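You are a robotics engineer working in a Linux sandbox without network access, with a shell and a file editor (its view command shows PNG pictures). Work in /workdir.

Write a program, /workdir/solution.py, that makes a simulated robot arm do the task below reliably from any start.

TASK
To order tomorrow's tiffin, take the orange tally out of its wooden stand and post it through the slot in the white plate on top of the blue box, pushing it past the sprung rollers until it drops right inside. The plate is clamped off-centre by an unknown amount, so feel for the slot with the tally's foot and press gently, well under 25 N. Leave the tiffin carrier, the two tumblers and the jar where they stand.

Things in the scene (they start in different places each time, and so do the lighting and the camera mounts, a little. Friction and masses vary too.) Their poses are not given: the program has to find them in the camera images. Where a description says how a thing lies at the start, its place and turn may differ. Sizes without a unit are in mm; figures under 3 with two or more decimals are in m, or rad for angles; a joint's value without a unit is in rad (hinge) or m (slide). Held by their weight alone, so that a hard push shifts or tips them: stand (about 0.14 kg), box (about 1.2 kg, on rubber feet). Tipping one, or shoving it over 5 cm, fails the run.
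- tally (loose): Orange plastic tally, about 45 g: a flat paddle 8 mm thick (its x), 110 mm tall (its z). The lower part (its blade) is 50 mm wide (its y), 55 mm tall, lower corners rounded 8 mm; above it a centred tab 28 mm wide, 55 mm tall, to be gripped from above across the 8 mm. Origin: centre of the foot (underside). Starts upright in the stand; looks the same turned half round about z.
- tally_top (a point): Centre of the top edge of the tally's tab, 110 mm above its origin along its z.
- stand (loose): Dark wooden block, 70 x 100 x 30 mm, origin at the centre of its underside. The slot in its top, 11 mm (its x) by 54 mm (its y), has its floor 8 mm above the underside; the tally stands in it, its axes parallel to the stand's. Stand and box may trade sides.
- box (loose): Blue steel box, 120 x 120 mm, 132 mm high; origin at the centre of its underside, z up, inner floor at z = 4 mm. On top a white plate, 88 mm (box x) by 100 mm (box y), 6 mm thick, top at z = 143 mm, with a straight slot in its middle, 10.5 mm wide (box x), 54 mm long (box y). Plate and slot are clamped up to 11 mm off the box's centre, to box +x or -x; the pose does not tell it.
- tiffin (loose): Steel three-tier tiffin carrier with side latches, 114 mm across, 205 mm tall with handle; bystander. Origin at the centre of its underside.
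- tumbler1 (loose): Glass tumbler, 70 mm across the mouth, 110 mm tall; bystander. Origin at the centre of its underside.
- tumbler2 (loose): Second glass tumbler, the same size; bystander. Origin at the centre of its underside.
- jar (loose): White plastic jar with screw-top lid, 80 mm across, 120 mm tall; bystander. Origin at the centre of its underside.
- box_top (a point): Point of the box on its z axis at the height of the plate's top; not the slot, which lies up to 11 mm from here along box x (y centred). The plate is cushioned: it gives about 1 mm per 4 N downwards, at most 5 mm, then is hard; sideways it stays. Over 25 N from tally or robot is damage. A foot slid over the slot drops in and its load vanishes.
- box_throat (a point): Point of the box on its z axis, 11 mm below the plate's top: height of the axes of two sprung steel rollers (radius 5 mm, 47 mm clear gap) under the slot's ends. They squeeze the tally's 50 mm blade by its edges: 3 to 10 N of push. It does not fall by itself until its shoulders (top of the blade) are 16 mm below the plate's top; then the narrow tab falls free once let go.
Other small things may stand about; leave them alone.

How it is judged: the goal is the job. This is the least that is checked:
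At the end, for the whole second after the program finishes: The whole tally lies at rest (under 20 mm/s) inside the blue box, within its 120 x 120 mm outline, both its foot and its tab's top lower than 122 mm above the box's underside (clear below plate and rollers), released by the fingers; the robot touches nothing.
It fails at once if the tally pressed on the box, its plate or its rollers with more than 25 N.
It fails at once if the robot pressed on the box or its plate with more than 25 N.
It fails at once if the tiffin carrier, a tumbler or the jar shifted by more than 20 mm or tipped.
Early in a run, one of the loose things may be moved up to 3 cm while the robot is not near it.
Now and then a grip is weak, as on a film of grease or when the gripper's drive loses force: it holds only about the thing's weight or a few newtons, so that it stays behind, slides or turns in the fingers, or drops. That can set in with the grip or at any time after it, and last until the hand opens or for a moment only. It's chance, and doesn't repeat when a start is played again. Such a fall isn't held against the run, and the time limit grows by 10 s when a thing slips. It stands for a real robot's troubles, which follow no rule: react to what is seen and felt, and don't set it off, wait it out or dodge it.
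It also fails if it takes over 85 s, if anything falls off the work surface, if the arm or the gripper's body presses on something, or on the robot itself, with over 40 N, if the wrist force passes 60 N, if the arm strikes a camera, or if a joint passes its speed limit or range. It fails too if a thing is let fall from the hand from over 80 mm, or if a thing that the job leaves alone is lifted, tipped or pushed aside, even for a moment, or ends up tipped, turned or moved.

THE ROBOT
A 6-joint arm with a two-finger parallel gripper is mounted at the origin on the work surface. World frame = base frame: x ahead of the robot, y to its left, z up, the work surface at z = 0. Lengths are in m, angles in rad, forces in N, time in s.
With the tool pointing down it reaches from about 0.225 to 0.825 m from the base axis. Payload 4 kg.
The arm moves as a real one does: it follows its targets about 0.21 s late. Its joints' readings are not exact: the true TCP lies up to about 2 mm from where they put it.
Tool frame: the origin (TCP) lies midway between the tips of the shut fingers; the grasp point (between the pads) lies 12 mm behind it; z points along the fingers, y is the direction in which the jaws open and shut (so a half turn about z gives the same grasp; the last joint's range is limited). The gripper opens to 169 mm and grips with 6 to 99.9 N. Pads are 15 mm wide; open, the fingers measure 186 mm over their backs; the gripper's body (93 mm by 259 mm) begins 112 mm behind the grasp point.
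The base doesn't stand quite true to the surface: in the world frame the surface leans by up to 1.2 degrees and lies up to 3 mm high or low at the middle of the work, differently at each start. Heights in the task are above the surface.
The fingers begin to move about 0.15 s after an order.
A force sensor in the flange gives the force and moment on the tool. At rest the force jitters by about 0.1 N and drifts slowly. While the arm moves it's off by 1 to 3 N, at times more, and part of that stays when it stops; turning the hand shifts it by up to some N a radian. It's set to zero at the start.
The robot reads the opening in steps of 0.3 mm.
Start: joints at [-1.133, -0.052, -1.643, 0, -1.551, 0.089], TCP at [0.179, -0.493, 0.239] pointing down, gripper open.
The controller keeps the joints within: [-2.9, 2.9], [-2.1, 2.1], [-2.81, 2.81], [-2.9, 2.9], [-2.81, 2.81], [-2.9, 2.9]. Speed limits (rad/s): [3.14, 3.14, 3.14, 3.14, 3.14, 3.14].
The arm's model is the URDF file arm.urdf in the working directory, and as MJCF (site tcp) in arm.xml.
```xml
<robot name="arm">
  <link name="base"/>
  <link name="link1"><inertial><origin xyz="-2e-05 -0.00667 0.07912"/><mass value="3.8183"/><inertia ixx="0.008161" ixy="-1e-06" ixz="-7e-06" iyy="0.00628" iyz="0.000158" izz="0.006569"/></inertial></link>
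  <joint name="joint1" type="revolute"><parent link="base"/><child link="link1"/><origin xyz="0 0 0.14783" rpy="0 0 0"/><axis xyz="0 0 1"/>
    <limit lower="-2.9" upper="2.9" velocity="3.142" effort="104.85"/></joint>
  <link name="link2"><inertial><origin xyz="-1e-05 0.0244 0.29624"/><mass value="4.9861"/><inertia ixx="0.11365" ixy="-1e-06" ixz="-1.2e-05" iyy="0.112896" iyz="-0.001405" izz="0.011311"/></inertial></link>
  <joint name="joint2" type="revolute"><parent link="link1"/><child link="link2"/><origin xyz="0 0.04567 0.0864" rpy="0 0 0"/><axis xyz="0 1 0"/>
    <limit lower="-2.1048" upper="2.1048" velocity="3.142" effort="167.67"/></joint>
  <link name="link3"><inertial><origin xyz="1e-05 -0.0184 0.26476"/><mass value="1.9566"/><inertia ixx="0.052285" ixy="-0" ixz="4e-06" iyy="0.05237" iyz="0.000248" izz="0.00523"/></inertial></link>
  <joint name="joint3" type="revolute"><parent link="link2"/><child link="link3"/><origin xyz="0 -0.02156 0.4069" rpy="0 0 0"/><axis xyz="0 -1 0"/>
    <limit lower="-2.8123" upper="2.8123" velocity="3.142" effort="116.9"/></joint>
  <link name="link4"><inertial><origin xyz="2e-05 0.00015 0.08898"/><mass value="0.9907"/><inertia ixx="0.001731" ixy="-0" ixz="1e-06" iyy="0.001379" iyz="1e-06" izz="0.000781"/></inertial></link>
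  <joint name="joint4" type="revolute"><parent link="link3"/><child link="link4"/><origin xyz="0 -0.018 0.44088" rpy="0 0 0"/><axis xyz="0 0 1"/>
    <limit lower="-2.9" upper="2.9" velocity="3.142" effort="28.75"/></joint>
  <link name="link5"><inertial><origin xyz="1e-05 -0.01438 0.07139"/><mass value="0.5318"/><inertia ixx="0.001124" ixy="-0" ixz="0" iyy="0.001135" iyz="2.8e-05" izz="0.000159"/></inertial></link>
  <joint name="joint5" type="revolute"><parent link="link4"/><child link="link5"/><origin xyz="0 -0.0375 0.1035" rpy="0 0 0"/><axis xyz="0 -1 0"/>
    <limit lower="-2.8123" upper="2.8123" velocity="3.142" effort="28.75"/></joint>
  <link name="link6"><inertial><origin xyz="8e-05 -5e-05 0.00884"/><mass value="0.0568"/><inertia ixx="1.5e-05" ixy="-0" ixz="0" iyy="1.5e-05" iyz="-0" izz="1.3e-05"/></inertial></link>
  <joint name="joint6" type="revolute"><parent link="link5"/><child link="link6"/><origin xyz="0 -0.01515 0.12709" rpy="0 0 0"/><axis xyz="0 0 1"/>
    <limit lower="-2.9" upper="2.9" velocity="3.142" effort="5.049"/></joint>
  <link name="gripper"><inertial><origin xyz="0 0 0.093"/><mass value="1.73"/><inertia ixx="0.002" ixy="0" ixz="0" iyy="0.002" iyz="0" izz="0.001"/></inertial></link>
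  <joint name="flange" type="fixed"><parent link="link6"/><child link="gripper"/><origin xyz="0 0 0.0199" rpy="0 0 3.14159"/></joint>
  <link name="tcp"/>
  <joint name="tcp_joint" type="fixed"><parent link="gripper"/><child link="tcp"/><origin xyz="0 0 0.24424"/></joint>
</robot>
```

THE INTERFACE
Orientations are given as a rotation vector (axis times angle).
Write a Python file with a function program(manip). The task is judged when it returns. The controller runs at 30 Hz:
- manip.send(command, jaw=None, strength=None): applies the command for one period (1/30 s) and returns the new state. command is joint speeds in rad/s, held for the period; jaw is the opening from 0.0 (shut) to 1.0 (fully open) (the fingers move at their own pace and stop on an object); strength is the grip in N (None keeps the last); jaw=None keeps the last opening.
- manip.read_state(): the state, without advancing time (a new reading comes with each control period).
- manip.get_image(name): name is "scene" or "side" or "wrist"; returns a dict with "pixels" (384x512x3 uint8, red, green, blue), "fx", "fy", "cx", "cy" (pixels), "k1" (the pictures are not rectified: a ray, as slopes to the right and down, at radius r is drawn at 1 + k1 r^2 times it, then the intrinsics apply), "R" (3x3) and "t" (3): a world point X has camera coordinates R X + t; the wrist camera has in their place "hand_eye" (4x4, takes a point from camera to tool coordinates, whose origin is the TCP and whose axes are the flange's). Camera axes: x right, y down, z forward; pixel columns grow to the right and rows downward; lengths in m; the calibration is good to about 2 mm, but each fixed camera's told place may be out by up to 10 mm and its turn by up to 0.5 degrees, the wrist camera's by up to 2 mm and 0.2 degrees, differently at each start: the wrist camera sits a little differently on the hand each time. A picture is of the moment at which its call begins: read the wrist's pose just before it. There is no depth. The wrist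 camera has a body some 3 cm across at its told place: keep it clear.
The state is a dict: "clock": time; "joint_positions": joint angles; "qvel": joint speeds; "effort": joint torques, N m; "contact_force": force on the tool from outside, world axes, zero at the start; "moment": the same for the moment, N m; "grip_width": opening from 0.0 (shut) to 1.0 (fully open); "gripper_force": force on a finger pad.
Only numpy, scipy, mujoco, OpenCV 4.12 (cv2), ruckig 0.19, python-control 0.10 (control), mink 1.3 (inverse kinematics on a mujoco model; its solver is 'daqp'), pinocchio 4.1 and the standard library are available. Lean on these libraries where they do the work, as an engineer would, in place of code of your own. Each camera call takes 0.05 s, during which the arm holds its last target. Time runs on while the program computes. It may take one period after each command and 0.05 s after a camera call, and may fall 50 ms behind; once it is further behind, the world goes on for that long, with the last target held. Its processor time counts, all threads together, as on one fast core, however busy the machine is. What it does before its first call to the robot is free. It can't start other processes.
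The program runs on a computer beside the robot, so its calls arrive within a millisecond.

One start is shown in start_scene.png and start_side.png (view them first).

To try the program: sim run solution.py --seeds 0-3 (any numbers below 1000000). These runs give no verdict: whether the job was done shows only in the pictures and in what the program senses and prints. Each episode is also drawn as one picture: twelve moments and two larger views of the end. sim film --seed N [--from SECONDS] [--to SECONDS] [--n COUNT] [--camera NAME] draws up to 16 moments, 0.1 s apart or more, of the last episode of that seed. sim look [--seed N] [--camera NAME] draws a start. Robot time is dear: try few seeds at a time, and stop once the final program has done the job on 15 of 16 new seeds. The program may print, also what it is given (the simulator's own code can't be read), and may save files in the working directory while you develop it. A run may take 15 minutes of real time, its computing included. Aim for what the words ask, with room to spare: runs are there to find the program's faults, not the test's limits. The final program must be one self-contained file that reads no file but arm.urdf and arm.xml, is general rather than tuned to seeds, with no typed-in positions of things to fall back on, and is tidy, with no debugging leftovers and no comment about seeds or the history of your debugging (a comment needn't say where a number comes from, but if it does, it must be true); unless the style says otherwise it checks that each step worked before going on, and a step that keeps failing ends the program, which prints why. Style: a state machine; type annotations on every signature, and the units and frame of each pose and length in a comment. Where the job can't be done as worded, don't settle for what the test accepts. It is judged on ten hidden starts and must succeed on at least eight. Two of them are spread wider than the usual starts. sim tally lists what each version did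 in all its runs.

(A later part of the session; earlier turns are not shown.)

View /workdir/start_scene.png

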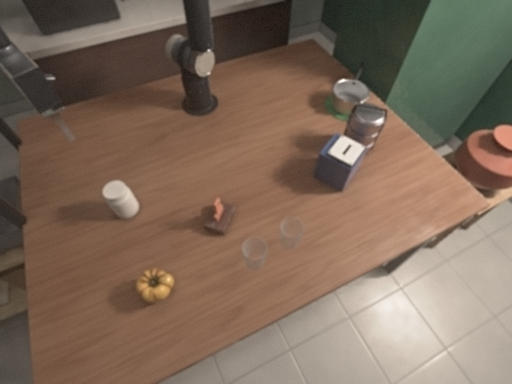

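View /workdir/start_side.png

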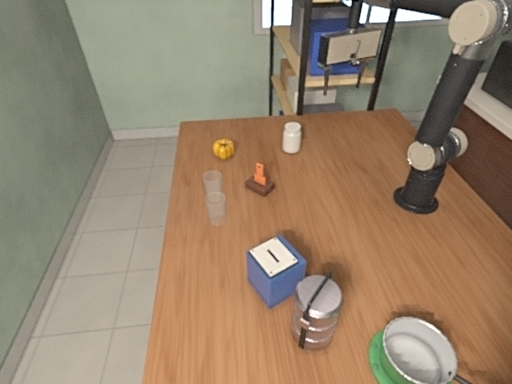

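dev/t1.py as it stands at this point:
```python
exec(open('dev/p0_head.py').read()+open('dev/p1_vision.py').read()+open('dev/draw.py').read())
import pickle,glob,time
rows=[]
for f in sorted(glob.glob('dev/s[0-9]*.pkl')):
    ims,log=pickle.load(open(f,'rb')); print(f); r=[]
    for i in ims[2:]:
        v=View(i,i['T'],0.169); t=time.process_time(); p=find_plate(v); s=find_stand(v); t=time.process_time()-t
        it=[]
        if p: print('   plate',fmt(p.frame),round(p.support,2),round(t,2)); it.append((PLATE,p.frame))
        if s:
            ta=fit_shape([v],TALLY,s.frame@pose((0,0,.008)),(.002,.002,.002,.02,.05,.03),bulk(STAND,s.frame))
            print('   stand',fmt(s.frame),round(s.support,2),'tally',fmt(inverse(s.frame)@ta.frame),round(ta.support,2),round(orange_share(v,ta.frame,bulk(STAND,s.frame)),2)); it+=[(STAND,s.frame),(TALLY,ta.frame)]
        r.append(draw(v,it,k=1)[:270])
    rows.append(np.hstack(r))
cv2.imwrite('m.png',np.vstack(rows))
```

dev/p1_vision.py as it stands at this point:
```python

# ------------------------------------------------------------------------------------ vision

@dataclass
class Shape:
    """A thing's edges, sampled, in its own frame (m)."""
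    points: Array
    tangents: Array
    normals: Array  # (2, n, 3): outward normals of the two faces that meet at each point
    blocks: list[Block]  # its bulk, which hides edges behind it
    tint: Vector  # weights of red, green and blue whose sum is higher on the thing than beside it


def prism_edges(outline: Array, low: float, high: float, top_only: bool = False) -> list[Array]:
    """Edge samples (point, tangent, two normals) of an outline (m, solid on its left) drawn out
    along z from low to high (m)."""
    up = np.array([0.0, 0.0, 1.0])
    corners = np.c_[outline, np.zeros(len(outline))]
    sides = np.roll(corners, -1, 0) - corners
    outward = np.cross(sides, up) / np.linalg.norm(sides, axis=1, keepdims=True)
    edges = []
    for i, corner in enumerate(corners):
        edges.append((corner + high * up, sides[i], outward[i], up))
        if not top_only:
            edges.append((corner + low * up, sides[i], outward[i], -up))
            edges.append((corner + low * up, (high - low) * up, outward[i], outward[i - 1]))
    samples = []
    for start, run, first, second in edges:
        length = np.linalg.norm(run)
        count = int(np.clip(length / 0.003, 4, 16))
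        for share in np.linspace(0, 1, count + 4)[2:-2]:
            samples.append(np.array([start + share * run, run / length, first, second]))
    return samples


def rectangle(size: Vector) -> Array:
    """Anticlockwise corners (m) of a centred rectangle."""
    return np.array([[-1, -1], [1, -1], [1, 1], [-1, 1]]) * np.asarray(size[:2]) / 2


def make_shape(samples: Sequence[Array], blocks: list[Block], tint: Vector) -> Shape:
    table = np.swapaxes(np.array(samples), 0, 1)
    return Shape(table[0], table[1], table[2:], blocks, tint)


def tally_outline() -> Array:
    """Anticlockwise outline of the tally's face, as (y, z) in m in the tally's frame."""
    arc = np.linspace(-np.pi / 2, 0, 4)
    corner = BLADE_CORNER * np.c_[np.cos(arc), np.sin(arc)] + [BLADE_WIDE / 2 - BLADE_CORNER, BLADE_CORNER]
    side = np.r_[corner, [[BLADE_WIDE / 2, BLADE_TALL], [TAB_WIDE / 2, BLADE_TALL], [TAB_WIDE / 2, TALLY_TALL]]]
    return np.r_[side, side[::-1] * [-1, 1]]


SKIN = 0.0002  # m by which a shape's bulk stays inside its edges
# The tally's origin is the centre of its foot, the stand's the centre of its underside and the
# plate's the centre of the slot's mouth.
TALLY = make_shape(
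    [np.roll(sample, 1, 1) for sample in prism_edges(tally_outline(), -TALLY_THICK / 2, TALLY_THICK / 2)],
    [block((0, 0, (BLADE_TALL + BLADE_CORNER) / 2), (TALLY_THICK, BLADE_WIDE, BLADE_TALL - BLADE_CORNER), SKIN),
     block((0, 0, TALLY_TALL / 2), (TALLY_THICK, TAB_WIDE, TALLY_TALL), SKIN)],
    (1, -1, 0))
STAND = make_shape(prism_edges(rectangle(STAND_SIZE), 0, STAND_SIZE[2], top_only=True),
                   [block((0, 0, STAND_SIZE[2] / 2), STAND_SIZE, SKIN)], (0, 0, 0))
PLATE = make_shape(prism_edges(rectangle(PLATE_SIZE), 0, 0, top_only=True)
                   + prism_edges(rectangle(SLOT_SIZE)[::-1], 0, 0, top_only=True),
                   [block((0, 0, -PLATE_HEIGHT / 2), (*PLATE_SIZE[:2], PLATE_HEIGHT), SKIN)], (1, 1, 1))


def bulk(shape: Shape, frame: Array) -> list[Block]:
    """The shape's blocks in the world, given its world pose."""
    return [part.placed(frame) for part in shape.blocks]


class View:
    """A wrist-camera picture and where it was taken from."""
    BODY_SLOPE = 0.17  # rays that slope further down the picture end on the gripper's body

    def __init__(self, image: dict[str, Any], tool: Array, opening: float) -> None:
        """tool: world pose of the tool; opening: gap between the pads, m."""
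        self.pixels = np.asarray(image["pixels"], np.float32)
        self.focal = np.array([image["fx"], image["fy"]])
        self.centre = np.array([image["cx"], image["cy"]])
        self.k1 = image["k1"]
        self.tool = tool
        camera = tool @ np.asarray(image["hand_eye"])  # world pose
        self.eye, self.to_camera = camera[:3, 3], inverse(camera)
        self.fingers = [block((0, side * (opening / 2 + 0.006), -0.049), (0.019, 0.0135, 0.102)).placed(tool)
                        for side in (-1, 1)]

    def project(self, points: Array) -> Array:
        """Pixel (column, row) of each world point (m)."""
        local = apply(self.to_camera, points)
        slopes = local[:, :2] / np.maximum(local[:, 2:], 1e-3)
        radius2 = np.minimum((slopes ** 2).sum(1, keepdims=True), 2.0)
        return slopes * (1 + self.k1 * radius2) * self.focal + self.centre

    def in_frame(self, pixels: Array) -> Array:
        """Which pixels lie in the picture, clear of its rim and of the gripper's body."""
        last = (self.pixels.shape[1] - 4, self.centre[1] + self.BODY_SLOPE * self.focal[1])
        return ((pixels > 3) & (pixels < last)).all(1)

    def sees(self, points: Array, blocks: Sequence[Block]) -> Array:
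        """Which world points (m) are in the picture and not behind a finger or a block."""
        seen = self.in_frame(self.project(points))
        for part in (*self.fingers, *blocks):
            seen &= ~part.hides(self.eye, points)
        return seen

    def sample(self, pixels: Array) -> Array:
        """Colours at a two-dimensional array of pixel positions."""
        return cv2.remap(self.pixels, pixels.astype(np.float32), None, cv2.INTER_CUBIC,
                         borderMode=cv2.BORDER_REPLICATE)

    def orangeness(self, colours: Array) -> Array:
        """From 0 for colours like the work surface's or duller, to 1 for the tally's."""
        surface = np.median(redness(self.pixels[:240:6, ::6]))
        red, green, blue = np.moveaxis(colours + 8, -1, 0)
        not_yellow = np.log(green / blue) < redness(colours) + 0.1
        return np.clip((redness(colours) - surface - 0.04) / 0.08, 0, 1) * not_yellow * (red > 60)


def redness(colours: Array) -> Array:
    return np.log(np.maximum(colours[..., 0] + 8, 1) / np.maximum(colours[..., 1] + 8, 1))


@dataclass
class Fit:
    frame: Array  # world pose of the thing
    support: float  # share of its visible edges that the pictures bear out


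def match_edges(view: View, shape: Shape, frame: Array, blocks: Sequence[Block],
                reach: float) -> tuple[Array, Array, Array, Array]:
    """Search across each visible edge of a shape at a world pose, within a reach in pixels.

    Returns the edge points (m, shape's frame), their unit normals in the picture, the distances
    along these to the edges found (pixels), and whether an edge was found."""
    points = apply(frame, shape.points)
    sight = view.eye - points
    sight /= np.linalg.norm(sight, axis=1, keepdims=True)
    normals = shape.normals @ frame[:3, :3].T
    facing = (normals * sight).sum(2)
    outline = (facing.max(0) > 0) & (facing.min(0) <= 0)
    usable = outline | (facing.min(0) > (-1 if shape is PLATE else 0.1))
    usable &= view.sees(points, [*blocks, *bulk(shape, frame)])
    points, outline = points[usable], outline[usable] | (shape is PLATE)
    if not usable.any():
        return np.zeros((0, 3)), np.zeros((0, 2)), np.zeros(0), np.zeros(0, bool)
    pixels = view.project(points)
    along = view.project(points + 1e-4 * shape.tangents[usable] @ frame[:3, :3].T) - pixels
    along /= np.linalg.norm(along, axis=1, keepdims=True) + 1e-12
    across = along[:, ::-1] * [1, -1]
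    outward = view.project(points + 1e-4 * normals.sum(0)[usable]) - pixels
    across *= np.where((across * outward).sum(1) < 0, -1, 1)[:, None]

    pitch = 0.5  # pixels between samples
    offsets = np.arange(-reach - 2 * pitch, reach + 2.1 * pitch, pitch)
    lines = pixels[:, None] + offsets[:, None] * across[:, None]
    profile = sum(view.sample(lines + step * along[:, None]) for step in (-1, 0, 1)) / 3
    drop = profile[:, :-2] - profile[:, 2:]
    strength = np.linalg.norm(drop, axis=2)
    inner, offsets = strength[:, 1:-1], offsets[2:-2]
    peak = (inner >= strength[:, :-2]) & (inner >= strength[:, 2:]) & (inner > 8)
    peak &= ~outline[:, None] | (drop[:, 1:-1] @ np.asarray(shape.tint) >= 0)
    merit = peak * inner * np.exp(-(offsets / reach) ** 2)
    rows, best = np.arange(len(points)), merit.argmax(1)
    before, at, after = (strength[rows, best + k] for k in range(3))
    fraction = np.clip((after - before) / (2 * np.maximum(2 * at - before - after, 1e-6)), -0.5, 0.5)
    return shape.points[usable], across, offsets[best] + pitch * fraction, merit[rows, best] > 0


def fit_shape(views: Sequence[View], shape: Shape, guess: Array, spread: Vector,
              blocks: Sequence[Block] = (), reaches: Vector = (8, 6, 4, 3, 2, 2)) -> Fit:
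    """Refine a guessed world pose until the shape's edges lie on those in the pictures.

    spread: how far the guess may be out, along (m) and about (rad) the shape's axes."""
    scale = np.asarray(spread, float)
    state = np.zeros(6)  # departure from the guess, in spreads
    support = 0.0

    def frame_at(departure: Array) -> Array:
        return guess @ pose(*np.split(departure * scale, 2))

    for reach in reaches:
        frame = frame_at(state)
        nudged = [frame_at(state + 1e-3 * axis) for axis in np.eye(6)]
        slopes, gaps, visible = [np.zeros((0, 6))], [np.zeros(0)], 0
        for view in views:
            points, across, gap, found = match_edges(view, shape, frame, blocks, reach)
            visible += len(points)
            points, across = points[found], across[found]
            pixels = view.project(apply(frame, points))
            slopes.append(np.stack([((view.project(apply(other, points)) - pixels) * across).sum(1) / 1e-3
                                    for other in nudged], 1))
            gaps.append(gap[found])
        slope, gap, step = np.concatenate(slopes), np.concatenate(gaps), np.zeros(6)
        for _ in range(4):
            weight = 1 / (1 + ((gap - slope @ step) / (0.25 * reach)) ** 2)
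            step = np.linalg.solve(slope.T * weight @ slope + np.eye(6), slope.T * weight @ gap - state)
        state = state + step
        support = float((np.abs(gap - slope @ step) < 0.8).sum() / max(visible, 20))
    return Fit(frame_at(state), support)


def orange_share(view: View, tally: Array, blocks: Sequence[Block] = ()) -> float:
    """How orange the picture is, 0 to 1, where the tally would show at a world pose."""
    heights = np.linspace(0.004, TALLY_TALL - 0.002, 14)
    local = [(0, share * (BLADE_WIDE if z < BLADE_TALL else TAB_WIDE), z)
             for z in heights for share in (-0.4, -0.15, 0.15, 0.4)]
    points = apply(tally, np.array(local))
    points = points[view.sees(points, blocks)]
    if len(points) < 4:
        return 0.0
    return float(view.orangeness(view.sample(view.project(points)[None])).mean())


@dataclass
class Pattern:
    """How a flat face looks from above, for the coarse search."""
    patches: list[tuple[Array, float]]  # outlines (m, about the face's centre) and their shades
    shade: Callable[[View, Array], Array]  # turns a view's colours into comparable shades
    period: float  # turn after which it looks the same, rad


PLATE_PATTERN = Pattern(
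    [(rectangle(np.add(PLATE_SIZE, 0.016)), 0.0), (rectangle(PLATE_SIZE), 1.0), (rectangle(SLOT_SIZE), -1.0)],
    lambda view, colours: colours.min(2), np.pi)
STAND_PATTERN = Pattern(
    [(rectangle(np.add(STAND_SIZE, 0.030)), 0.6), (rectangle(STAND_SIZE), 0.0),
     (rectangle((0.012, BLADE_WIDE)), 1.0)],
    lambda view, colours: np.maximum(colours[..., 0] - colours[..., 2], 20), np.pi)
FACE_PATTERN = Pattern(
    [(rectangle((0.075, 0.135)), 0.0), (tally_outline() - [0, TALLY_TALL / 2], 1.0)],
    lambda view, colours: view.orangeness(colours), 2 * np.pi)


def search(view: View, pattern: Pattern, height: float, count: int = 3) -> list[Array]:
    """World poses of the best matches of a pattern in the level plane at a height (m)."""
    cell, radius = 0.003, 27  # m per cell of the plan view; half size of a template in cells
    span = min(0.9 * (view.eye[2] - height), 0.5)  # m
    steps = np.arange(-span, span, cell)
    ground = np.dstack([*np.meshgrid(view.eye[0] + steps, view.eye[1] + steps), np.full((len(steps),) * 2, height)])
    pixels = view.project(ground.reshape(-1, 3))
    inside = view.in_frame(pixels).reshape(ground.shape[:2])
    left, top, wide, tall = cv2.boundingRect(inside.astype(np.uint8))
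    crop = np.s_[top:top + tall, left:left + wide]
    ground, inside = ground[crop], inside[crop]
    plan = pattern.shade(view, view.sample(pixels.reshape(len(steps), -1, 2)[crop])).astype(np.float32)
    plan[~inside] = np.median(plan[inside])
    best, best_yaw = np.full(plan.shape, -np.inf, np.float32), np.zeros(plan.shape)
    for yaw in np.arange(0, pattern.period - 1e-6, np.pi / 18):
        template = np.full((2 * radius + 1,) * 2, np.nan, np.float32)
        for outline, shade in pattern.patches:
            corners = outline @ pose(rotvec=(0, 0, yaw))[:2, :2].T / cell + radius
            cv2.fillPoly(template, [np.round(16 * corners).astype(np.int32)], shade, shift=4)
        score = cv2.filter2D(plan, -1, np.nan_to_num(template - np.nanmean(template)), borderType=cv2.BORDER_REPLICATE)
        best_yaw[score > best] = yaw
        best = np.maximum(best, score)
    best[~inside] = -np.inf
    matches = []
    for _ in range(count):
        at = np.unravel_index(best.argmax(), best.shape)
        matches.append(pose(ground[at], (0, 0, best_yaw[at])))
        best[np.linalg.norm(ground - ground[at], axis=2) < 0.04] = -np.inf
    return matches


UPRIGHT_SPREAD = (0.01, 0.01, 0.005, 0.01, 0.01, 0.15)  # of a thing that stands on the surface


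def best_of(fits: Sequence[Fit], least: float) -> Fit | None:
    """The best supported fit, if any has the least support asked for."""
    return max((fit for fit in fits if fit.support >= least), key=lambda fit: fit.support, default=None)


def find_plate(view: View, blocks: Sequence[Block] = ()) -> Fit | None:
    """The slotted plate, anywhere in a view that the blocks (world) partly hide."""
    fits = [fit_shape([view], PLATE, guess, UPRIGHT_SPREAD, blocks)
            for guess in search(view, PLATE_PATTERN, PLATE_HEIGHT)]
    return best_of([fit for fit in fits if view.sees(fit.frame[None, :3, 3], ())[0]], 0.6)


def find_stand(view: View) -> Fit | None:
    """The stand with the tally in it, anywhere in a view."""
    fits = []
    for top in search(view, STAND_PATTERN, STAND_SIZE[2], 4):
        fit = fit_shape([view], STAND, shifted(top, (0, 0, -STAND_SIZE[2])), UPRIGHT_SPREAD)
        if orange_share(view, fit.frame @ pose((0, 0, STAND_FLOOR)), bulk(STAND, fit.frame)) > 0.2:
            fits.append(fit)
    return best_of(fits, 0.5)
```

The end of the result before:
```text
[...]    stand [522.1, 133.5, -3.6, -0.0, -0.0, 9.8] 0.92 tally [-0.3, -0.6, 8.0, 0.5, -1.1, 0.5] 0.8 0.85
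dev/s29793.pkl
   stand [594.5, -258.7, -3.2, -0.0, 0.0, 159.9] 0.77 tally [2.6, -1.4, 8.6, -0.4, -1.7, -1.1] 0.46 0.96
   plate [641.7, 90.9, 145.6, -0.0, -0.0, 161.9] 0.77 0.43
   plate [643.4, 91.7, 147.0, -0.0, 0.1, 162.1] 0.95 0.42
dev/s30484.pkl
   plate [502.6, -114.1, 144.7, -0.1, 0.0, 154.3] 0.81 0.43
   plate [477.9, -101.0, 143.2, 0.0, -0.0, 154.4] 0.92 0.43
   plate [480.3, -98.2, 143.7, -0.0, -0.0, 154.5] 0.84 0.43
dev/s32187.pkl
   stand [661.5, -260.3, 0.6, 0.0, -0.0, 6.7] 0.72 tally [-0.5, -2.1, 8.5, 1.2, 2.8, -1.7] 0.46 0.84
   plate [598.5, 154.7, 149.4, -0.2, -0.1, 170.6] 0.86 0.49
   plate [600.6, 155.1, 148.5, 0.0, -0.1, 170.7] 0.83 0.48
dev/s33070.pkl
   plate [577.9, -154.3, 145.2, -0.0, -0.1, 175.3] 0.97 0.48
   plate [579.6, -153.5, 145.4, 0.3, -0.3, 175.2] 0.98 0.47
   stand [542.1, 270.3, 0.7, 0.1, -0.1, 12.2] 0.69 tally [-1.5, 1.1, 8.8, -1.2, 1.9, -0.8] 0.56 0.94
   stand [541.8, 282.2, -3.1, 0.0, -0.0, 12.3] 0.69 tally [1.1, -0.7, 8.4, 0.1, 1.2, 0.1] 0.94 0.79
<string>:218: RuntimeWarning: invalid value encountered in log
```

```bash
cd /workdir; python3 - <<'E'
s=open('dev/p1_vision.py').read()
s=s.replace("""    [(rectangle(np.add(STAND_SIZE, 0.030)), 0.6), (rectangle(STAND_SIZE), 0.0),
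     (rectangle((0.012, BLADE_WIDE)), 1.0)],
    lambda view, colours: np.maximum(colours[..., 0] - colours[..., 2], 20), np.pi)""",
"""    [(rectangle(np.add(STAND_SIZE, 0.030)), 0.5), (rectangle(STAND_SIZE), 0.0),
     (rectangle((0.012, BLADE_WIDE)), 2.0)],
    lambda view, colours: np.clip(colours[..., 0] / view.surface[0], 0.45, 1) + view.orangeness(colours), np.pi)""")
s=s.replace("""        surface = np.median(redness(self.pixels[:240:6, ::6]))
        red, green, blue = np.moveaxis(colours + 8, -1, 0)
""","""        red, green, blue = np.moveaxis(np.maximum(colours, 0) + 8, -1, 0)
""").replace("redness(colours) - surface - 0.04","redness(colours) - redness(self.surface) - 0.04")
s=s.replace("""        self.tool = tool
""","""        self.surface = np.median(self.pixels[:240:6, ::6], (0, 1))  # colour of the work surface
        self.tool = tool
""")
open('dev/p1_vision.py','w').write(s)
E
OMP_NUM_THREADS=1 python3 dev/t1.py | cut -c1-130
cat > dev/p2_arm.py <<'E'

# --------------------------------------------------------------------------------------- arm

PERIOD = 1 / 30  # of the controller, s
JOINT_RANGE = np.array([2.9, 2.1, 2.81, 2.9, 2.81, 2.9]) - 0.03  # rad, with a margin
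JOINT_SPEED = 2.0  # rad/s
SERVO_DELAY, SERVO_LAG = 2, 0.125  # the joints follow this many periods late, then with this lag in s


class Failure(Exception):
    """A step that cannot be made to work; the text says why."""


class Arm:
    """Kinematics, smooth moves, the gripper and the senses."""

    def __init__(self, manip: Any) -> None:
        self.model = mujoco.MjModel.from_xml_path("arm.xml")
        self.data = mujoco.MjData(self.model)
        self.manip = manip
        self.state = manip.read_state()
        self.wanted = np.array(self.state["joint_positions"])  # where the joints should be, rad
        self.sent = self.wanted.copy()  # the controller's target, rad
        self.expected = self.wanted.copy()  # where a perfect servo would be by now, rad
        self.in_transit = deque([self.sent] * SERVO_DELAY)
        self.play = np.zeros(6)  # steady joint error from backlash, rad
        self.forces: deque[Array] = deque([np.zeros(3)], maxlen=8)  # world axes, N
        self.force_zero = np.zeros(3)
        self.opening, self.strength = JAW_SPAN, 20.0  # as ordered: m, N

    def forward(self, joints: Array) -> Array:
        """World pose of the tool at joint angles (rad)."""
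        self.data.qpos[:] = joints
        mujoco.mj_kinematics(self.model, self.data)
        tool = pose(self.data.site("tcp").xpos)
        tool[:3, :3] = self.data.site("tcp").xmat.reshape(3, 3)
        return tool

    def solve(self, tool: Array, near: Array) -> Array | None:
        """Joint angles (rad), close to the given ones, for a world pose of the tool, if in range."""
        joints, jacobian = near.copy(), np.zeros((6, 6))
        for _ in range(40):
            reached = self.forward(joints)
            error = np.r_[tool[:3, 3] - reached[:3, 3], turn_between(reached, tool)]
            if np.abs(error).max() < 1e-5:
                return joints if (np.abs(joints) < JOINT_RANGE).all() else None
            mujoco.mj_comPos(self.model, self.data)
            mujoco.mj_jacSite(self.model, self.data, jacobian[:3], jacobian[3:], self.model.site("tcp").id)
            step = np.linalg.solve(jacobian.T @ jacobian + 1e-6 * np.eye(6), jacobian.T @ error)
            joints += step * min(1.0, 0.3 / np.abs(step).max())
        return None

    def posture(self, tool: Array) -> Array | None:
        """Elbow-up joint angles (rad) for a world pose of the tool, if it can be reached."""
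        bearing = np.arctan2(tool[1, 3], tool[0, 3])
        twist = (bearing - np.arctan2(tool[0, 1], -tool[1, 1]) + np.pi) % (2 * np.pi) - np.pi
        return self.solve(tool, np.array([bearing, 0.0, -1.6, 0.0, -1.54, twist]))

    @property
    def tool(self) -> Array:
        """Measured world pose of the tool."""
        return self.forward(self.state["joint_positions"])

    @property
    def aim(self) -> Array:
        """World pose that the tool was last asked to take."""
        return self.forward(self.wanted)

    @property
    def gap(self) -> float:
        """Measured distance between the pads, m."""
        return self.state["grip_width"] * JAW_SPAN

    @property
    def force(self) -> Array:
        """Force on the tool since the last tare, world axes, N."""
        return np.mean(list(self.forces)[-2:], 0) - self.force_zero

    def tare(self) -> None:
        self.force_zero = np.mean(self.forces, 0)

    def tick(self, joints: Array, free: bool = True) -> None:
        """One period towards joint angles (rad). Backlash is learnt only if the arm is free of contact."""
        speeds = np.clip((joints - self.play - self.sent) / PERIOD, -2.6, 2.6)
        self.state = self.manip.send(speeds, jaw=self.opening / JAW_SPAN, strength=self.strength)
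        self.wanted, self.sent = joints, self.sent + speeds * PERIOD
        self.forces.append(np.array(self.state["contact_force"]))
        self.in_transit.append(self.sent)
        behind = self.in_transit.popleft() - self.expected
        self.expected = self.expected + behind * (1 - np.exp(-PERIOD / SERVO_LAG))
        if free and np.abs(behind).max() < 0.012:
            error = self.state["joint_positions"] - self.expected
            self.play += 0.15 * (np.clip(error, -0.008, 0.008) - self.play)

    def track(self, tool: Array, free: bool = True) -> None:
        """One period towards a nearby world pose of the tool."""
        joints = self.solve(tool, self.wanted)
        if joints is None:
            raise Failure("the path leaves the arm's reach")
        self.tick(joints, free)

    def wait(self, seconds: float, free: bool = True) -> None:
        for _ in range(round(seconds / PERIOD)):
            self.tick(self.wanted, free)

    def swing(self, goal: Array, pace: float = 1.0) -> None:
        """Move to a world pose of the tool along a straight line in joint space."""
        joints, start = self.posture(goal), self.wanted
        if joints is None:
            raise Failure("a pose is out of the arm's reach")
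        top_speed = pace * np.array([1.0, 0.8, 0.8, 1.2, 1.2, JOINT_SPEED])
        for share in progress(1 / max((np.abs(joints - start) / top_speed).max(), 1e-3)):
            self.tick(start + share * (joints - start))

    def glide(self, goal: Array, speed: float = 0.15, limit: float = np.inf, free: bool = True) -> bool:
        """Move the tool straight to a world pose at up to a speed (m/s). Stops, and returns False,
        if the force on it changes by more than a limit (N)."""
        start, before = self.aim, self.force
        way, turn = goal[:3, 3] - start[:3, 3], turn_between(start, goal)
        for share in progress(1 / max(np.linalg.norm(way) / speed, np.linalg.norm(turn) / 1.0, 1e-3)):
            self.track(pose(start[:3, 3] + share * way, share * turn) @ shifted(start, -start[:3, 3]), free)
            if np.linalg.norm(self.force - before) > limit:
                self.tick(np.array(self.state["joint_positions"]), free=False)
                return False
        return True

    def jaws(self, opening: float, strength: float, free: bool = True) -> None:
        """Order an opening (m) and a grip (N), and wait until the fingers stand still."""
        self.opening, self.strength = opening, strength
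        self.wait(0.3, free)
        for _ in range(15):
            before = self.gap
            self.wait(0.1, free)
            if abs(self.gap - before) < 0.0004:
                break

    def look(self, settle: float = 0.5, free: bool = True) -> View:
        """A wrist picture, taken after the arm has had some time (s) to come to rest."""
        self.wait(settle, free)
        self.state = self.manip.read_state()
        return View(self.manip.get_image("wrist"), self.tool, self.gap)


def progress(rate: float, ramp: float = 0.35) -> Iterator[float]:
    """Jerk-limited shares of a move, one per period, at up to a rate (1/s) reached in a ramp time (s)."""
    limits = InputParameter(1)
    limits.current_position, limits.target_position = [0.0], [1.0]
    limits.max_velocity, limits.max_acceleration = [rate], [1.5 * rate / ramp]
    limits.max_jerk = [4.5 * rate / ramp ** 2]
    trajectory = Trajectory(1)
    Ruckig(1).calculate(limits, trajectory)
    for time in np.arange(PERIOD, trajectory.duration + PERIOD, PERIOD):
        yield trajectory.at_time(min(time, trajectory.duration))[0][0]

E
cat > dev/c2_main.py <<'E'
import pickle
def program(manip):
    cv2.setNumThreads(1)
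    a=Arm(manip); out=[]
    def look(tag,**k):
        v=a.look(**k); out.append((tag,dict(v.__dict__,fingers=None),a.gap)); print(tag,round(a.state['clock'],1),((a.tool-a.aim)[:3,3]*1000).round(2),a.force.round(1),round(a.gap*1000,1),round(a.state['gripper_force'],1)); return v
    P=[];S=[]
    for y in (-0.17,0.17):
        a.swing(pointing_down((0.52,y,0.42),0)); v=look('survey'); P.append(find_plate(v)); S.append(find_stand(v))
    p=best_of([f for f in P if f],0).frame; s=best_of([f for f in S if f],0).frame
    def al(T,z):
        c=[pointing_down((T[0,3],T[1,3],z),heading(T)+k*np.pi/2) for k in (1,-1)]
        c=[x for x in c if a.posture(x) is not None]
        return min(c,key=lambda x:abs(a.posture(x)[5]-a.wanted[5]))
    a.opening=0.04
    a.swing(al(p,0.22)); p=find_plate(look('plate')).frame
    a.swing(al(s,0.22)); v=look('stand'); s=find_stand(v).frame
    a.glide(al(s,0.145)@pose((0,0.03,0))); v1=look('stand')
    a.glide(al(s,0.145)); v2=look('stand')
    s=fit_shape([v,v1,v2],STAND,s,UPRIGHT_SPREAD).frame
    t=fit_shape([v,v1,v2],TALLY,s@pose((0,0,.008)),(.002,.002,.002,.02,.05,.03),bulk(STAND,s)).frame
    g=al(t,t[2,3]+0.085)
    a.glide(g,0.08); look('pre'); a.jaws(0,50,False); look('grip',settle=0.2,free=False)
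    a.glide(shifted(g,(0,0,0.012)),0.05); look('lift')
    a.glide(shifted(g,(0,0,0.17))); look('high')
    a.swing(al(p,0.265)); look('over')
    a.glide(al(p,p[2,3]+0.095)); look('over'); a.tare()
    T=a.aim
    for i in range(250):
        T=shifted(T,(0,0,-0.012*PERIOD)); a.track(T,False)
        if i%4==0: print(round((a.tool[2,3]-0.085-p[2,3])*1000,1),a.force.round(1),end=';')
        if np.linalg.norm(a.force)>12 or T[2,3]<p[2,3]+0.011: break
        if i in (50,110): look('in',free=False)
    look('in',free=False)
    if i>200: a.jaws(0.03,20,False)
    look('rel',free=False)
    pickle.dump((out,p,s,t),open('/workdir/dev/c%d.pkl'%int(p[0,3]*1e4),'wb'))
E
cat dev/p0_head.py dev/p1_vision.py dev/p2_arm.py dev/c2_main.py > dev/c2.py; sim run dev/c2.py --seeds 4-6
```

```text
dev/s28356.pkl
   stand [543.6, -236.7, -6.0, -0.0, 0.0, 156.0] 0.83 tally [-0.2, -0.1, 8.3, -0.6, -0.7, 0.7] 0.91 0.83
   stand [543.2, -239.2, -5.0, -0.2, 0.0, 155.5] 0.73 tally [-1.0, -1.0, 7.9, -0.4, -0.5, 1.2] 0.95 0.98
   plate [589.4, 308.4, 148.9, -0.3, -0.1, 154.8] 0.98 0.25
dev/s28979.pkl
   plate [563.3, -297.0, 142.2, -0.2, 0.1, 160.8] 0.81 0.26
   stand [518.7, 134.6, -1.0, 0.0, -0.1, 10.3] 1.0 tally [-0.3, -0.6, 7.7, 0.1, -1.2, 2.2] 0.83 0.99
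   plate [564.8, -292.5, 144.6, 0.0, 0.0, 160.6] 0.78 0.24
   stand [520.5, 134.1, -6.2, -0.3, 0.0, 9.7] 0.81 tally [1.1, -0.3, 8.2, -0.1, -1.7, 1.3] 0.96 0.99
   stand [522.1, 133.4, -3.7, -0.0, -0.0, 9.8] 0.94 tally [-0.3, -0.6, 8.0, 0.5, -1.1, 0.4] 0.81 0.86
dev/s29793.pkl
   stand [594.5, -258.7, -3.2, -0.0, 0.0, 159.9] 0.77 tally [2.6, -1.4, 8.6, -0.4, -1.7, -1.1] 0.46 0.93
   plate [641.7, 90.9, 145.6, -0.0, -0.0, 161.9] 0.77 0.22
   stand [590.3, -259.5, -3.5, -0.2, 0.1, 159.7] 0.84 tally [0.3, -0.1, 7.9, 0.4, -0.8, -0.1] 0.98 1.0
   plate [643.4, 91.7, 147.0, -0.0, 0.1, 162.1] 0.95 0.24
dev/s30484.pkl
   plate [502.6, -114.1, 144.7, -0.1, 0.0, 154.3] 0.81 0.23
   plate [477.9, -101.0, 143.2, 0.0, -0.0, 154.4] 0.92 0.24
   stand [445.2, 248.2, 0.6, 0.0, -0.1, -13.4] 0.75 tally [-1.5, -0.6, 8.7, 0.4, 0.5, 1.3] 0.91 1.0
   plate [480.3, -98.2, 143.7, -0.0, -0.0, 154.5] 0.84 0.22
   stand [439.5, 248.4, -1.2, 0.0, 0.1, 169.6] 0.77 tally [-2.7, 0.2, 8.3, 0.2, 2.7, 0.6] 0.58 0.91
dev/s32187.pkl
   stand [663.3, -261.1, -1.1, -0.0, 0.0, 10.9] 0.91 tally [-0.4, -1.9, 9.0, 1.4, 2.1, -2.2] 0.47 0.88
   plate [598.5, 154.7, 149.4, -0.2, -0.1, 170.6] 0.86 0.24
   stand [659.2, -262.5, 0.3, -0.1, 0.0, 10.9] 0.89 tally [-0.9, 0.1, 8.5, 0.1, 0.8, -0.5] 0.91 0.97
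   plate [600.6, 155.1, 148.5, 0.0, -0.1, 170.7] 0.83 0.24
dev/s33070.pkl
   plate [577.9, -154.3, 145.2, -0.0, -0.1, 175.3] 0.97 0.26
   plate [579.6, -153.5, 145.4, 0.3, -0.3, 175.2] 0.98 0.25
   stand [539.5, 282.3, 0.2, 0.1, -0.1, 12.2] 0.94 tally [1.5, -0.3, 8.6, 0.2, 1.0, 0.9] 0.94 0.95
   stand [542.1, 281.6, -0.3, -0.0, 0.0, 13.5] 0.84 tally [0.8, -0.3, 8.3, 0.2, 1.0, -0.8] 0.94 0.78
seed 4: ran (28.31 s, 0.21 s of it while the program computed)
  peaks (forces smoothed over 0.04 s; joint_speed as a share of its limit): {'wrist_N': 4.05, 'joint_speed': 0.63}
  printed:
    survey 1.8 [-0.55 -1.94 -0.19] [ 3.5 -1.8 -0.3] 168.9 0.0
    survey 3.4 [-0.29 -0.27 -0.37] [ 4.6 -1.1  0.2] 168.9 0.0
    plate 5.1 [ 0.67 -0.42  1.56] [ 5.8  2.6 -0.1] 39.9 0.0
    stand 6.6 [ 0.5   1.4  -0.37] [5.9 2.  0.2] 39.9 0.0
    stand 8.1 [ 0.08 -0.47  0.01] [ 6.5  2.4 -0.1] 39.9 0.0
    stand 9.2 [0.06 0.08 0.  ] [6.4 1.1 0.3] 39.9 0.0
    pre 10.7 [ 0.14  0.22 -0.31] [5.5 1.6 0.8] 39.9 0.0
    grip 11.5 [ 0.15  0.22 -0.3 ] [5.4 1.7 1.2] 7.6 50.0
    lift 12.7 [ 0.61 -0.23  1.81] [ 6.1  2.3 -0.6] 7.6 50.0
    high 14.7 [-0.16 -0.09  0.29] [ 6.3  2.  -0.6] 7.6 50.0
    over 16.1 [-0.49 -1.29 -0.5 ] [ 6.   1.5 -0.7] 7.6 50.0
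    over 17.2 [0.05 0.1  0.18] [5.5 1.6 0. ] 7.6 50.0
    10.2 [-0.  -0.1 -0. ];10.0 [ 0.  -0.   0.2];8.9 [0.6 0.4 0.2];7.4 [1.  0.5 0.1];5.9 [0.8 0.4 0.4];4.3 [ 0.7  0.5 -0. ];2.7 [0.9 0.1 0.3];1.1 [ 0.8 -0.4  0.1];-0.4 [ 1.3 -0.5 -0.3];-2.0 [0.9 0.  0.1];-3.5 [ 0.5 -0.2 -0.1];-5.4 [0.4 0.1 0. ];-7.2 [ 0.4 -0.   0.5];in 19.5 [-0.1   0.06 -0.08] [ 0.6  0.2 -0. ] 7.6 50.0
    -10.5 [ 0.7  0.3 -0.1];-11.0 [0.5 0.  0.1];-12.2 [0.2 0.3 0.3];-13.8 [0.4 0.7 0.1];-15.2 [0.2 0.2 0.8];-16.3 [0.1 0.4 4.2];-17.8 [0.5 0.2 4.5];-19.6 [0.9 0.5 3.6];-21.8 [0.8 0.4 2.4];-23.6 [0.3 0.3 1.9];-25.1 [0.4 0.2 2.2];-26.6 [-0.3  0.5  2.1];-28.2 [-0.2  0.4  2.6];-29.7 [ 0.1 -0.1  2.5];-31.3 [0.4 0.4 2.1];in 22.0 [-0.1  -0.15 -0.06] [0.3 0.7 3. ] 7.6 50.0
    -34.5 [0.5 0.6 2.8];-35.0 [0.6 0.7 2.6];-36.3 [0.7 0.9 2.6];-37.8 [0.6 0.6 2.2];-39.3 [0.6 0.3 2. ];-40.9 [0.4 0.5 2.3];-42.5 [ 1.2 -0.2  1.9];-44.1 [ 0.8 -0.   2.4];-45.7 [ 0.4 -0.2  2.5];-47.3 [ 0.1 -0.3  2.6];-48.9 [ 0.3 -0.5  2.5];-50.5 [ 0.5 -0.6  1.9];-52.1 [-0.1 -0.7  2.1];-53.7 [ 0.2 -0.4  2.4];-55.3 [-0.2 -0.2  2.1];-56.9 [ 0.2 -0.5  2.2];-58.5 [ 0.2 -0.5  2.4];-60.1 [ 0.2 -0.1  2.2];-61.7 [ 0.2 -0.   1.9];-63.3 [0.5 0.  2.1];-64.9 [ 0.7 -0.3  2.3];-66.5 [ 0.1 -0.6  1.7];-68.3 [ 0.5 -0.7  1. ];-70.7 [ 0.7 -0.4 -1.7];-71.7 [ 0.2 -0.2 -0.5];in 25.9 [-0.17  0.44 -0.07] [0.8 0.4 0.1] 7.6 50.0
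    rel 27.0 [-0.14  0.28 -0.07] [0.7 0.7 0.3] 29.9 0.0
seed 5: ran (28.72 s, 0.22 s of it while the program computed)
  peaks (forces smoothed over 0.04 s; joint_speed as a share of its limit): {'wrist_N': 3.98, 'joint_speed': 0.63}
  printed:
    survey 1.8 [-0.33 -2.3  -0.19] [-1.6 -3.2  0.2] 168.9 0.0
    survey 3.4 [ 0.53 -0.45 -0.34] [-1.5 -3.3 -0.2] 168.9 0.0
    plate 5.2 [-0.01  0.77  0.92] [ 2.5 -0.1  1.1] 39.9 0.0
    stand 6.8 [ 0.38 -0.56 -0.27] [ 2.4 -1.3  0. ] 39.9 0.0
    stand 8.3 [ 0.18 -0.11 -0.  ] [1.5 0.1 0.7] 39.9 0.0
    stand 9.4 [-0.11  0.8   0.07] [ 1.7 -0.4  0.7] 39.9 0.0
    pre 10.9 [ 0.29 -0.58 -0.32] [ 1.7 -0.3  0.8] 39.9 0.0
    grip 11.7 [-0.09  0.06 -0.36] [ 2.2 -0.4  1.8] 7.6 50.0
    lift 12.9 [-0.06 -0.02  1.34] [ 1.  -0.1 -0.4] 7.6 50.0
    high 14.9 [ 0.28 -0.3   0.12] [ 1.3 -0.3 -0.4] 7.6 50.0
    over 16.5 [ 0.34  1.84 -0.2 ] [ 2.9 -1.  -0.3] 7.6 50.0
    over 17.6 [-0.03 -0.88 -0.16] [ 2.  -0.3 -0.5] 7.6 50.0
    9.8 [ 0.  -0.1 -0.1];9.6 [-0.1 -0.3 -0.2];8.5 [ 0.5 -0.1 -0.3];7.1 [ 0.4 -0.7 -0. ];5.6 [-0.3 -0.8  0.3];4.0 [ 0.  -0.1  0.6];2.5 [ 0.4 -0.6  0.4];0.9 [-0.2 -0.2  0.8];-0.6 [ 0.2 -0.4  0.4];-2.1 [ 0.1 -0.3  0.7];-3.6 [-0.1 -0.2  0.6];-5.3 [-0.5  0.1  0.7];-7.1 [ 0.  -0.1  0.7];in 19.9 [ 0.07  0.21 -0.06] [ 0.9 -0.5  0.9] 7.6 50.0
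    -10.5 [ 0.9 -0.5  1.2];-11.0 [ 0.6 -0.4  1.1];-12.3 [ 0.5 -0.5  0.9];-13.8 [ 0.1 -0.5  0.6];-15.3 [ 0.5 -0.5  0.6];-16.9 [ 0.3 -0.5  0.8];-18.0 [-0.2 -0.5  4.1];-19.4 [ 0.  -0.7  4.8];-21.4 [ 0.5 -0.5  4. ];-23.4 [ 0.9 -1.   2.8];-25.2 [ 1.1 -0.2  2.4];-26.7 [ 0.8 -0.   2.3];-28.2 [ 0.5 -0.1  2.4];-29.7 [ 0.5 -0.1  2. ];-31.3 [0.9 0.2 1.7];in 22.4 [ 0.17  0.21 -0.05] [0.4 0.4 2.1] 7.6 50.0
    -34.5 [0.5 0.2 1.9];-35.0 [0.4 0.5 2.2];-36.3 [0.3 0.5 2.2];-37.8 [0.2 0.2 2. ];-39.3 [ 0.5 -0.   1.7];-40.9 [ 0.1 -0.1  2. ];-42.5 [-0.   0.2  2.1];-44.1 [0.3 0.2 2.3];-45.7 [-0.2 -0.1  1.8];-47.3 [-0.2 -0.3  1.9];-48.9 [ 0.4 -0.4  1.6];-50.5 [ 0.2 -0.3  1.9];-52.1 [-0.1 -0.7  2. ];-53.7 [ 0.3 -0.1  2.1];-55.3 [0.2 0.1 1.8];-56.9 [0.  0.2 1.6];-58.5 [0.6 0.3 1.6];-60.1 [0.8 0.4 1.7];-61.7 [0.8 0.6 1.6];-63.3 [1.  0.6 1.7];-64.9 [1.3 0.1 1.9];-66.5 [0.5 0.6 1.7];-68.1 [0.6 0.7 2. ];-69.8 [0.4 0.8 1.6];-71.8 [ 1.7  1.5 -1.1];in 26.3 [ 0.03  0.41 -0.06] [ 0.8 -0.7  0.3] 7.6 50.0
    rel 27.4 [-0.05  0.29 -0.15] [ 0.2 -0.   0.6] 29.9 0.0
seed 6: ran (28.52 s, 0.23 s of it while the program computed)
  peaks (forces smoothed over 0.04 s; joint_speed as a share of its limit): {'wrist_N': 4.53, 'joint_speed': 0.63}
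  printed:
    survey 1.8 [ 0.37 -1.43  0.6 ] [-4.4 -1.4 -0.3] 168.9 0.0
    survey 3.4 [ 0.01 -0.38  0.18] [-3.7 -1.6 -0.1] 168.9 0.0
    plate 5.2 [0.04 0.15 0.61] [-4.8 -5.6  0.1] 39.9 0.0
    stand 6.8 [-0.11  0.7  -0.23] [-3.2 -6.  -0.3] 39.9 0.0
    stand 8.2 [ 0.25 -0.   -0.07] [-4.  -6.4  0.6] 39.9 0.0
    stand 9.3 [-0.24 -0.72  0.08] [-2.9 -7.1 -0.2] 39.9 0.0
    pre 10.9 [ 0.07  0.04 -0.28] [-4.1 -6.2  1. ] 39.9 0.0
    grip 11.6 [ 0.09  0.04 -0.26] [-4.  -6.3  1.1] 7.6 50.0
    lift 12.8 [ 0.76 -0.13  2.04] [-3.3 -6.8 -0.3] 7.6 50.0
    high 14.8 [-0.27 -0.41 -0.87] [-3.8 -6.6 -0.5] 7.6 50.0
    over 16.4 [ 0.24 -0.15 -0.01] [-4.5 -6.1 -0.1] 7.6 50.0
    over 17.4 [ 0.1  -0.02 -0.09] [-4.5 -5.1 -0.2] 7.6 50.0
    9.9 [ 0.   0.  -0.2];9.7 [-0.1  0.1 -0.2];8.6 [ 0.  -0.1  0.1];7.1 [ 0.4 -0.5  0.1];5.6 [-0.2 -0.3 -0.1];4.0 [-0.1 -0.5  0.1];2.4 [-0.1 -0.3  0.4];0.9 [-0.1 -0.1  0.2];-0.7 [ 0.3 -0.3  0.4];-2.2 [ 0.1 -0.4  0.3];-3.8 [-0.1 -0.6 -0.1];-5.3 [-0.2 -0.4  0.1];-6.8 [ 0.  -0.2  0.1];in 19.7 [-0.05  0.15 -0.02] [ 0.4 -0.4  0.4] 7.6 50.0
    -10.5 [ 0.4 -0.6  0.5];-11.1 [ 0.5 -0.2  0.5];-12.3 [0.2 0.2 0.6];-13.8 [0.3 0.1 0.8];-15.3 [-0.4 -1.   1. ];-16.4 [-0.6 -0.5  4. ];-17.8 [-0.5 -1.5  5. ];-19.7 [ 0.  -1.   3.5];-21.8 [-0.  -1.   2.4];-23.7 [-0.3 -0.8  1.6];-25.1 [ 0.1 -1.3  1.7];-26.6 [ 0.2 -0.8  1.7];-28.2 [ 0.3 -1.   2.2];-29.8 [-0.3 -0.7  2.1];-31.3 [ 0.4 -0.7  2.2];in 22.2 [-0.05  0.11 -0.07] [-0.2 -0.2  1.9] 7.6 50.0
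    -34.5 [-0.4 -0.4  1.9];-35.0 [-0.4 -0.3  1.8];-36.3 [-0.5 -0.3  1.2];-37.8 [-0.3 -0.1  1.1];-39.4 [-0.2 -0.1  1.8];-41.0 [-0.4 -0.6  2.2];-42.6 [-0.1 -0.8  1.8];-44.1 [-0.1 -1.3  2.2];-45.7 [-0.5 -0.9  2.3];-47.3 [-0.3 -0.9  1.9];-48.9 [-0.1 -1.1  2.4];-50.5 [-0.2 -0.4  2.1];-52.1 [ 0.  -0.9  1.4];-53.7 [ 0.5 -1.2  1.8];-55.3 [-0.1 -0.9  2.1];-56.9 [ 0.6 -0.9  1.8];-58.5 [-0.1 -1.2  1.9];-60.1 [ 0.3 -0.9  1.8];-61.7 [-0.4 -0.8  2.1];-63.3 [ 0.  -0.9  2.3];-64.9 [ 0.1 -0.8  2.2];-66.5 [ 0.2 -0.2  2.4];-68.2 [-0.1 -0.1  2.1];-70.6 [ 0.5 -0.  -1.4];-71.7 [ 0.5 -0.2  0. ];in 26.1 [-0.07  0.19 -0.08] [ 0.1 -0.4  0. ] 7.6 50.0
    rel 27.2 [-0.09  0.18 -0.11] [ 0.1 -0.5  0.6] 29.9 0.0
seed 4 drawn, picture: /workdir/pics/film_10_4.png
seed 5 drawn, picture: /workdir/pics/film_10_5.png
seed 6 drawn, picture: /workdir/pics/film_10_6.png
3 run
```

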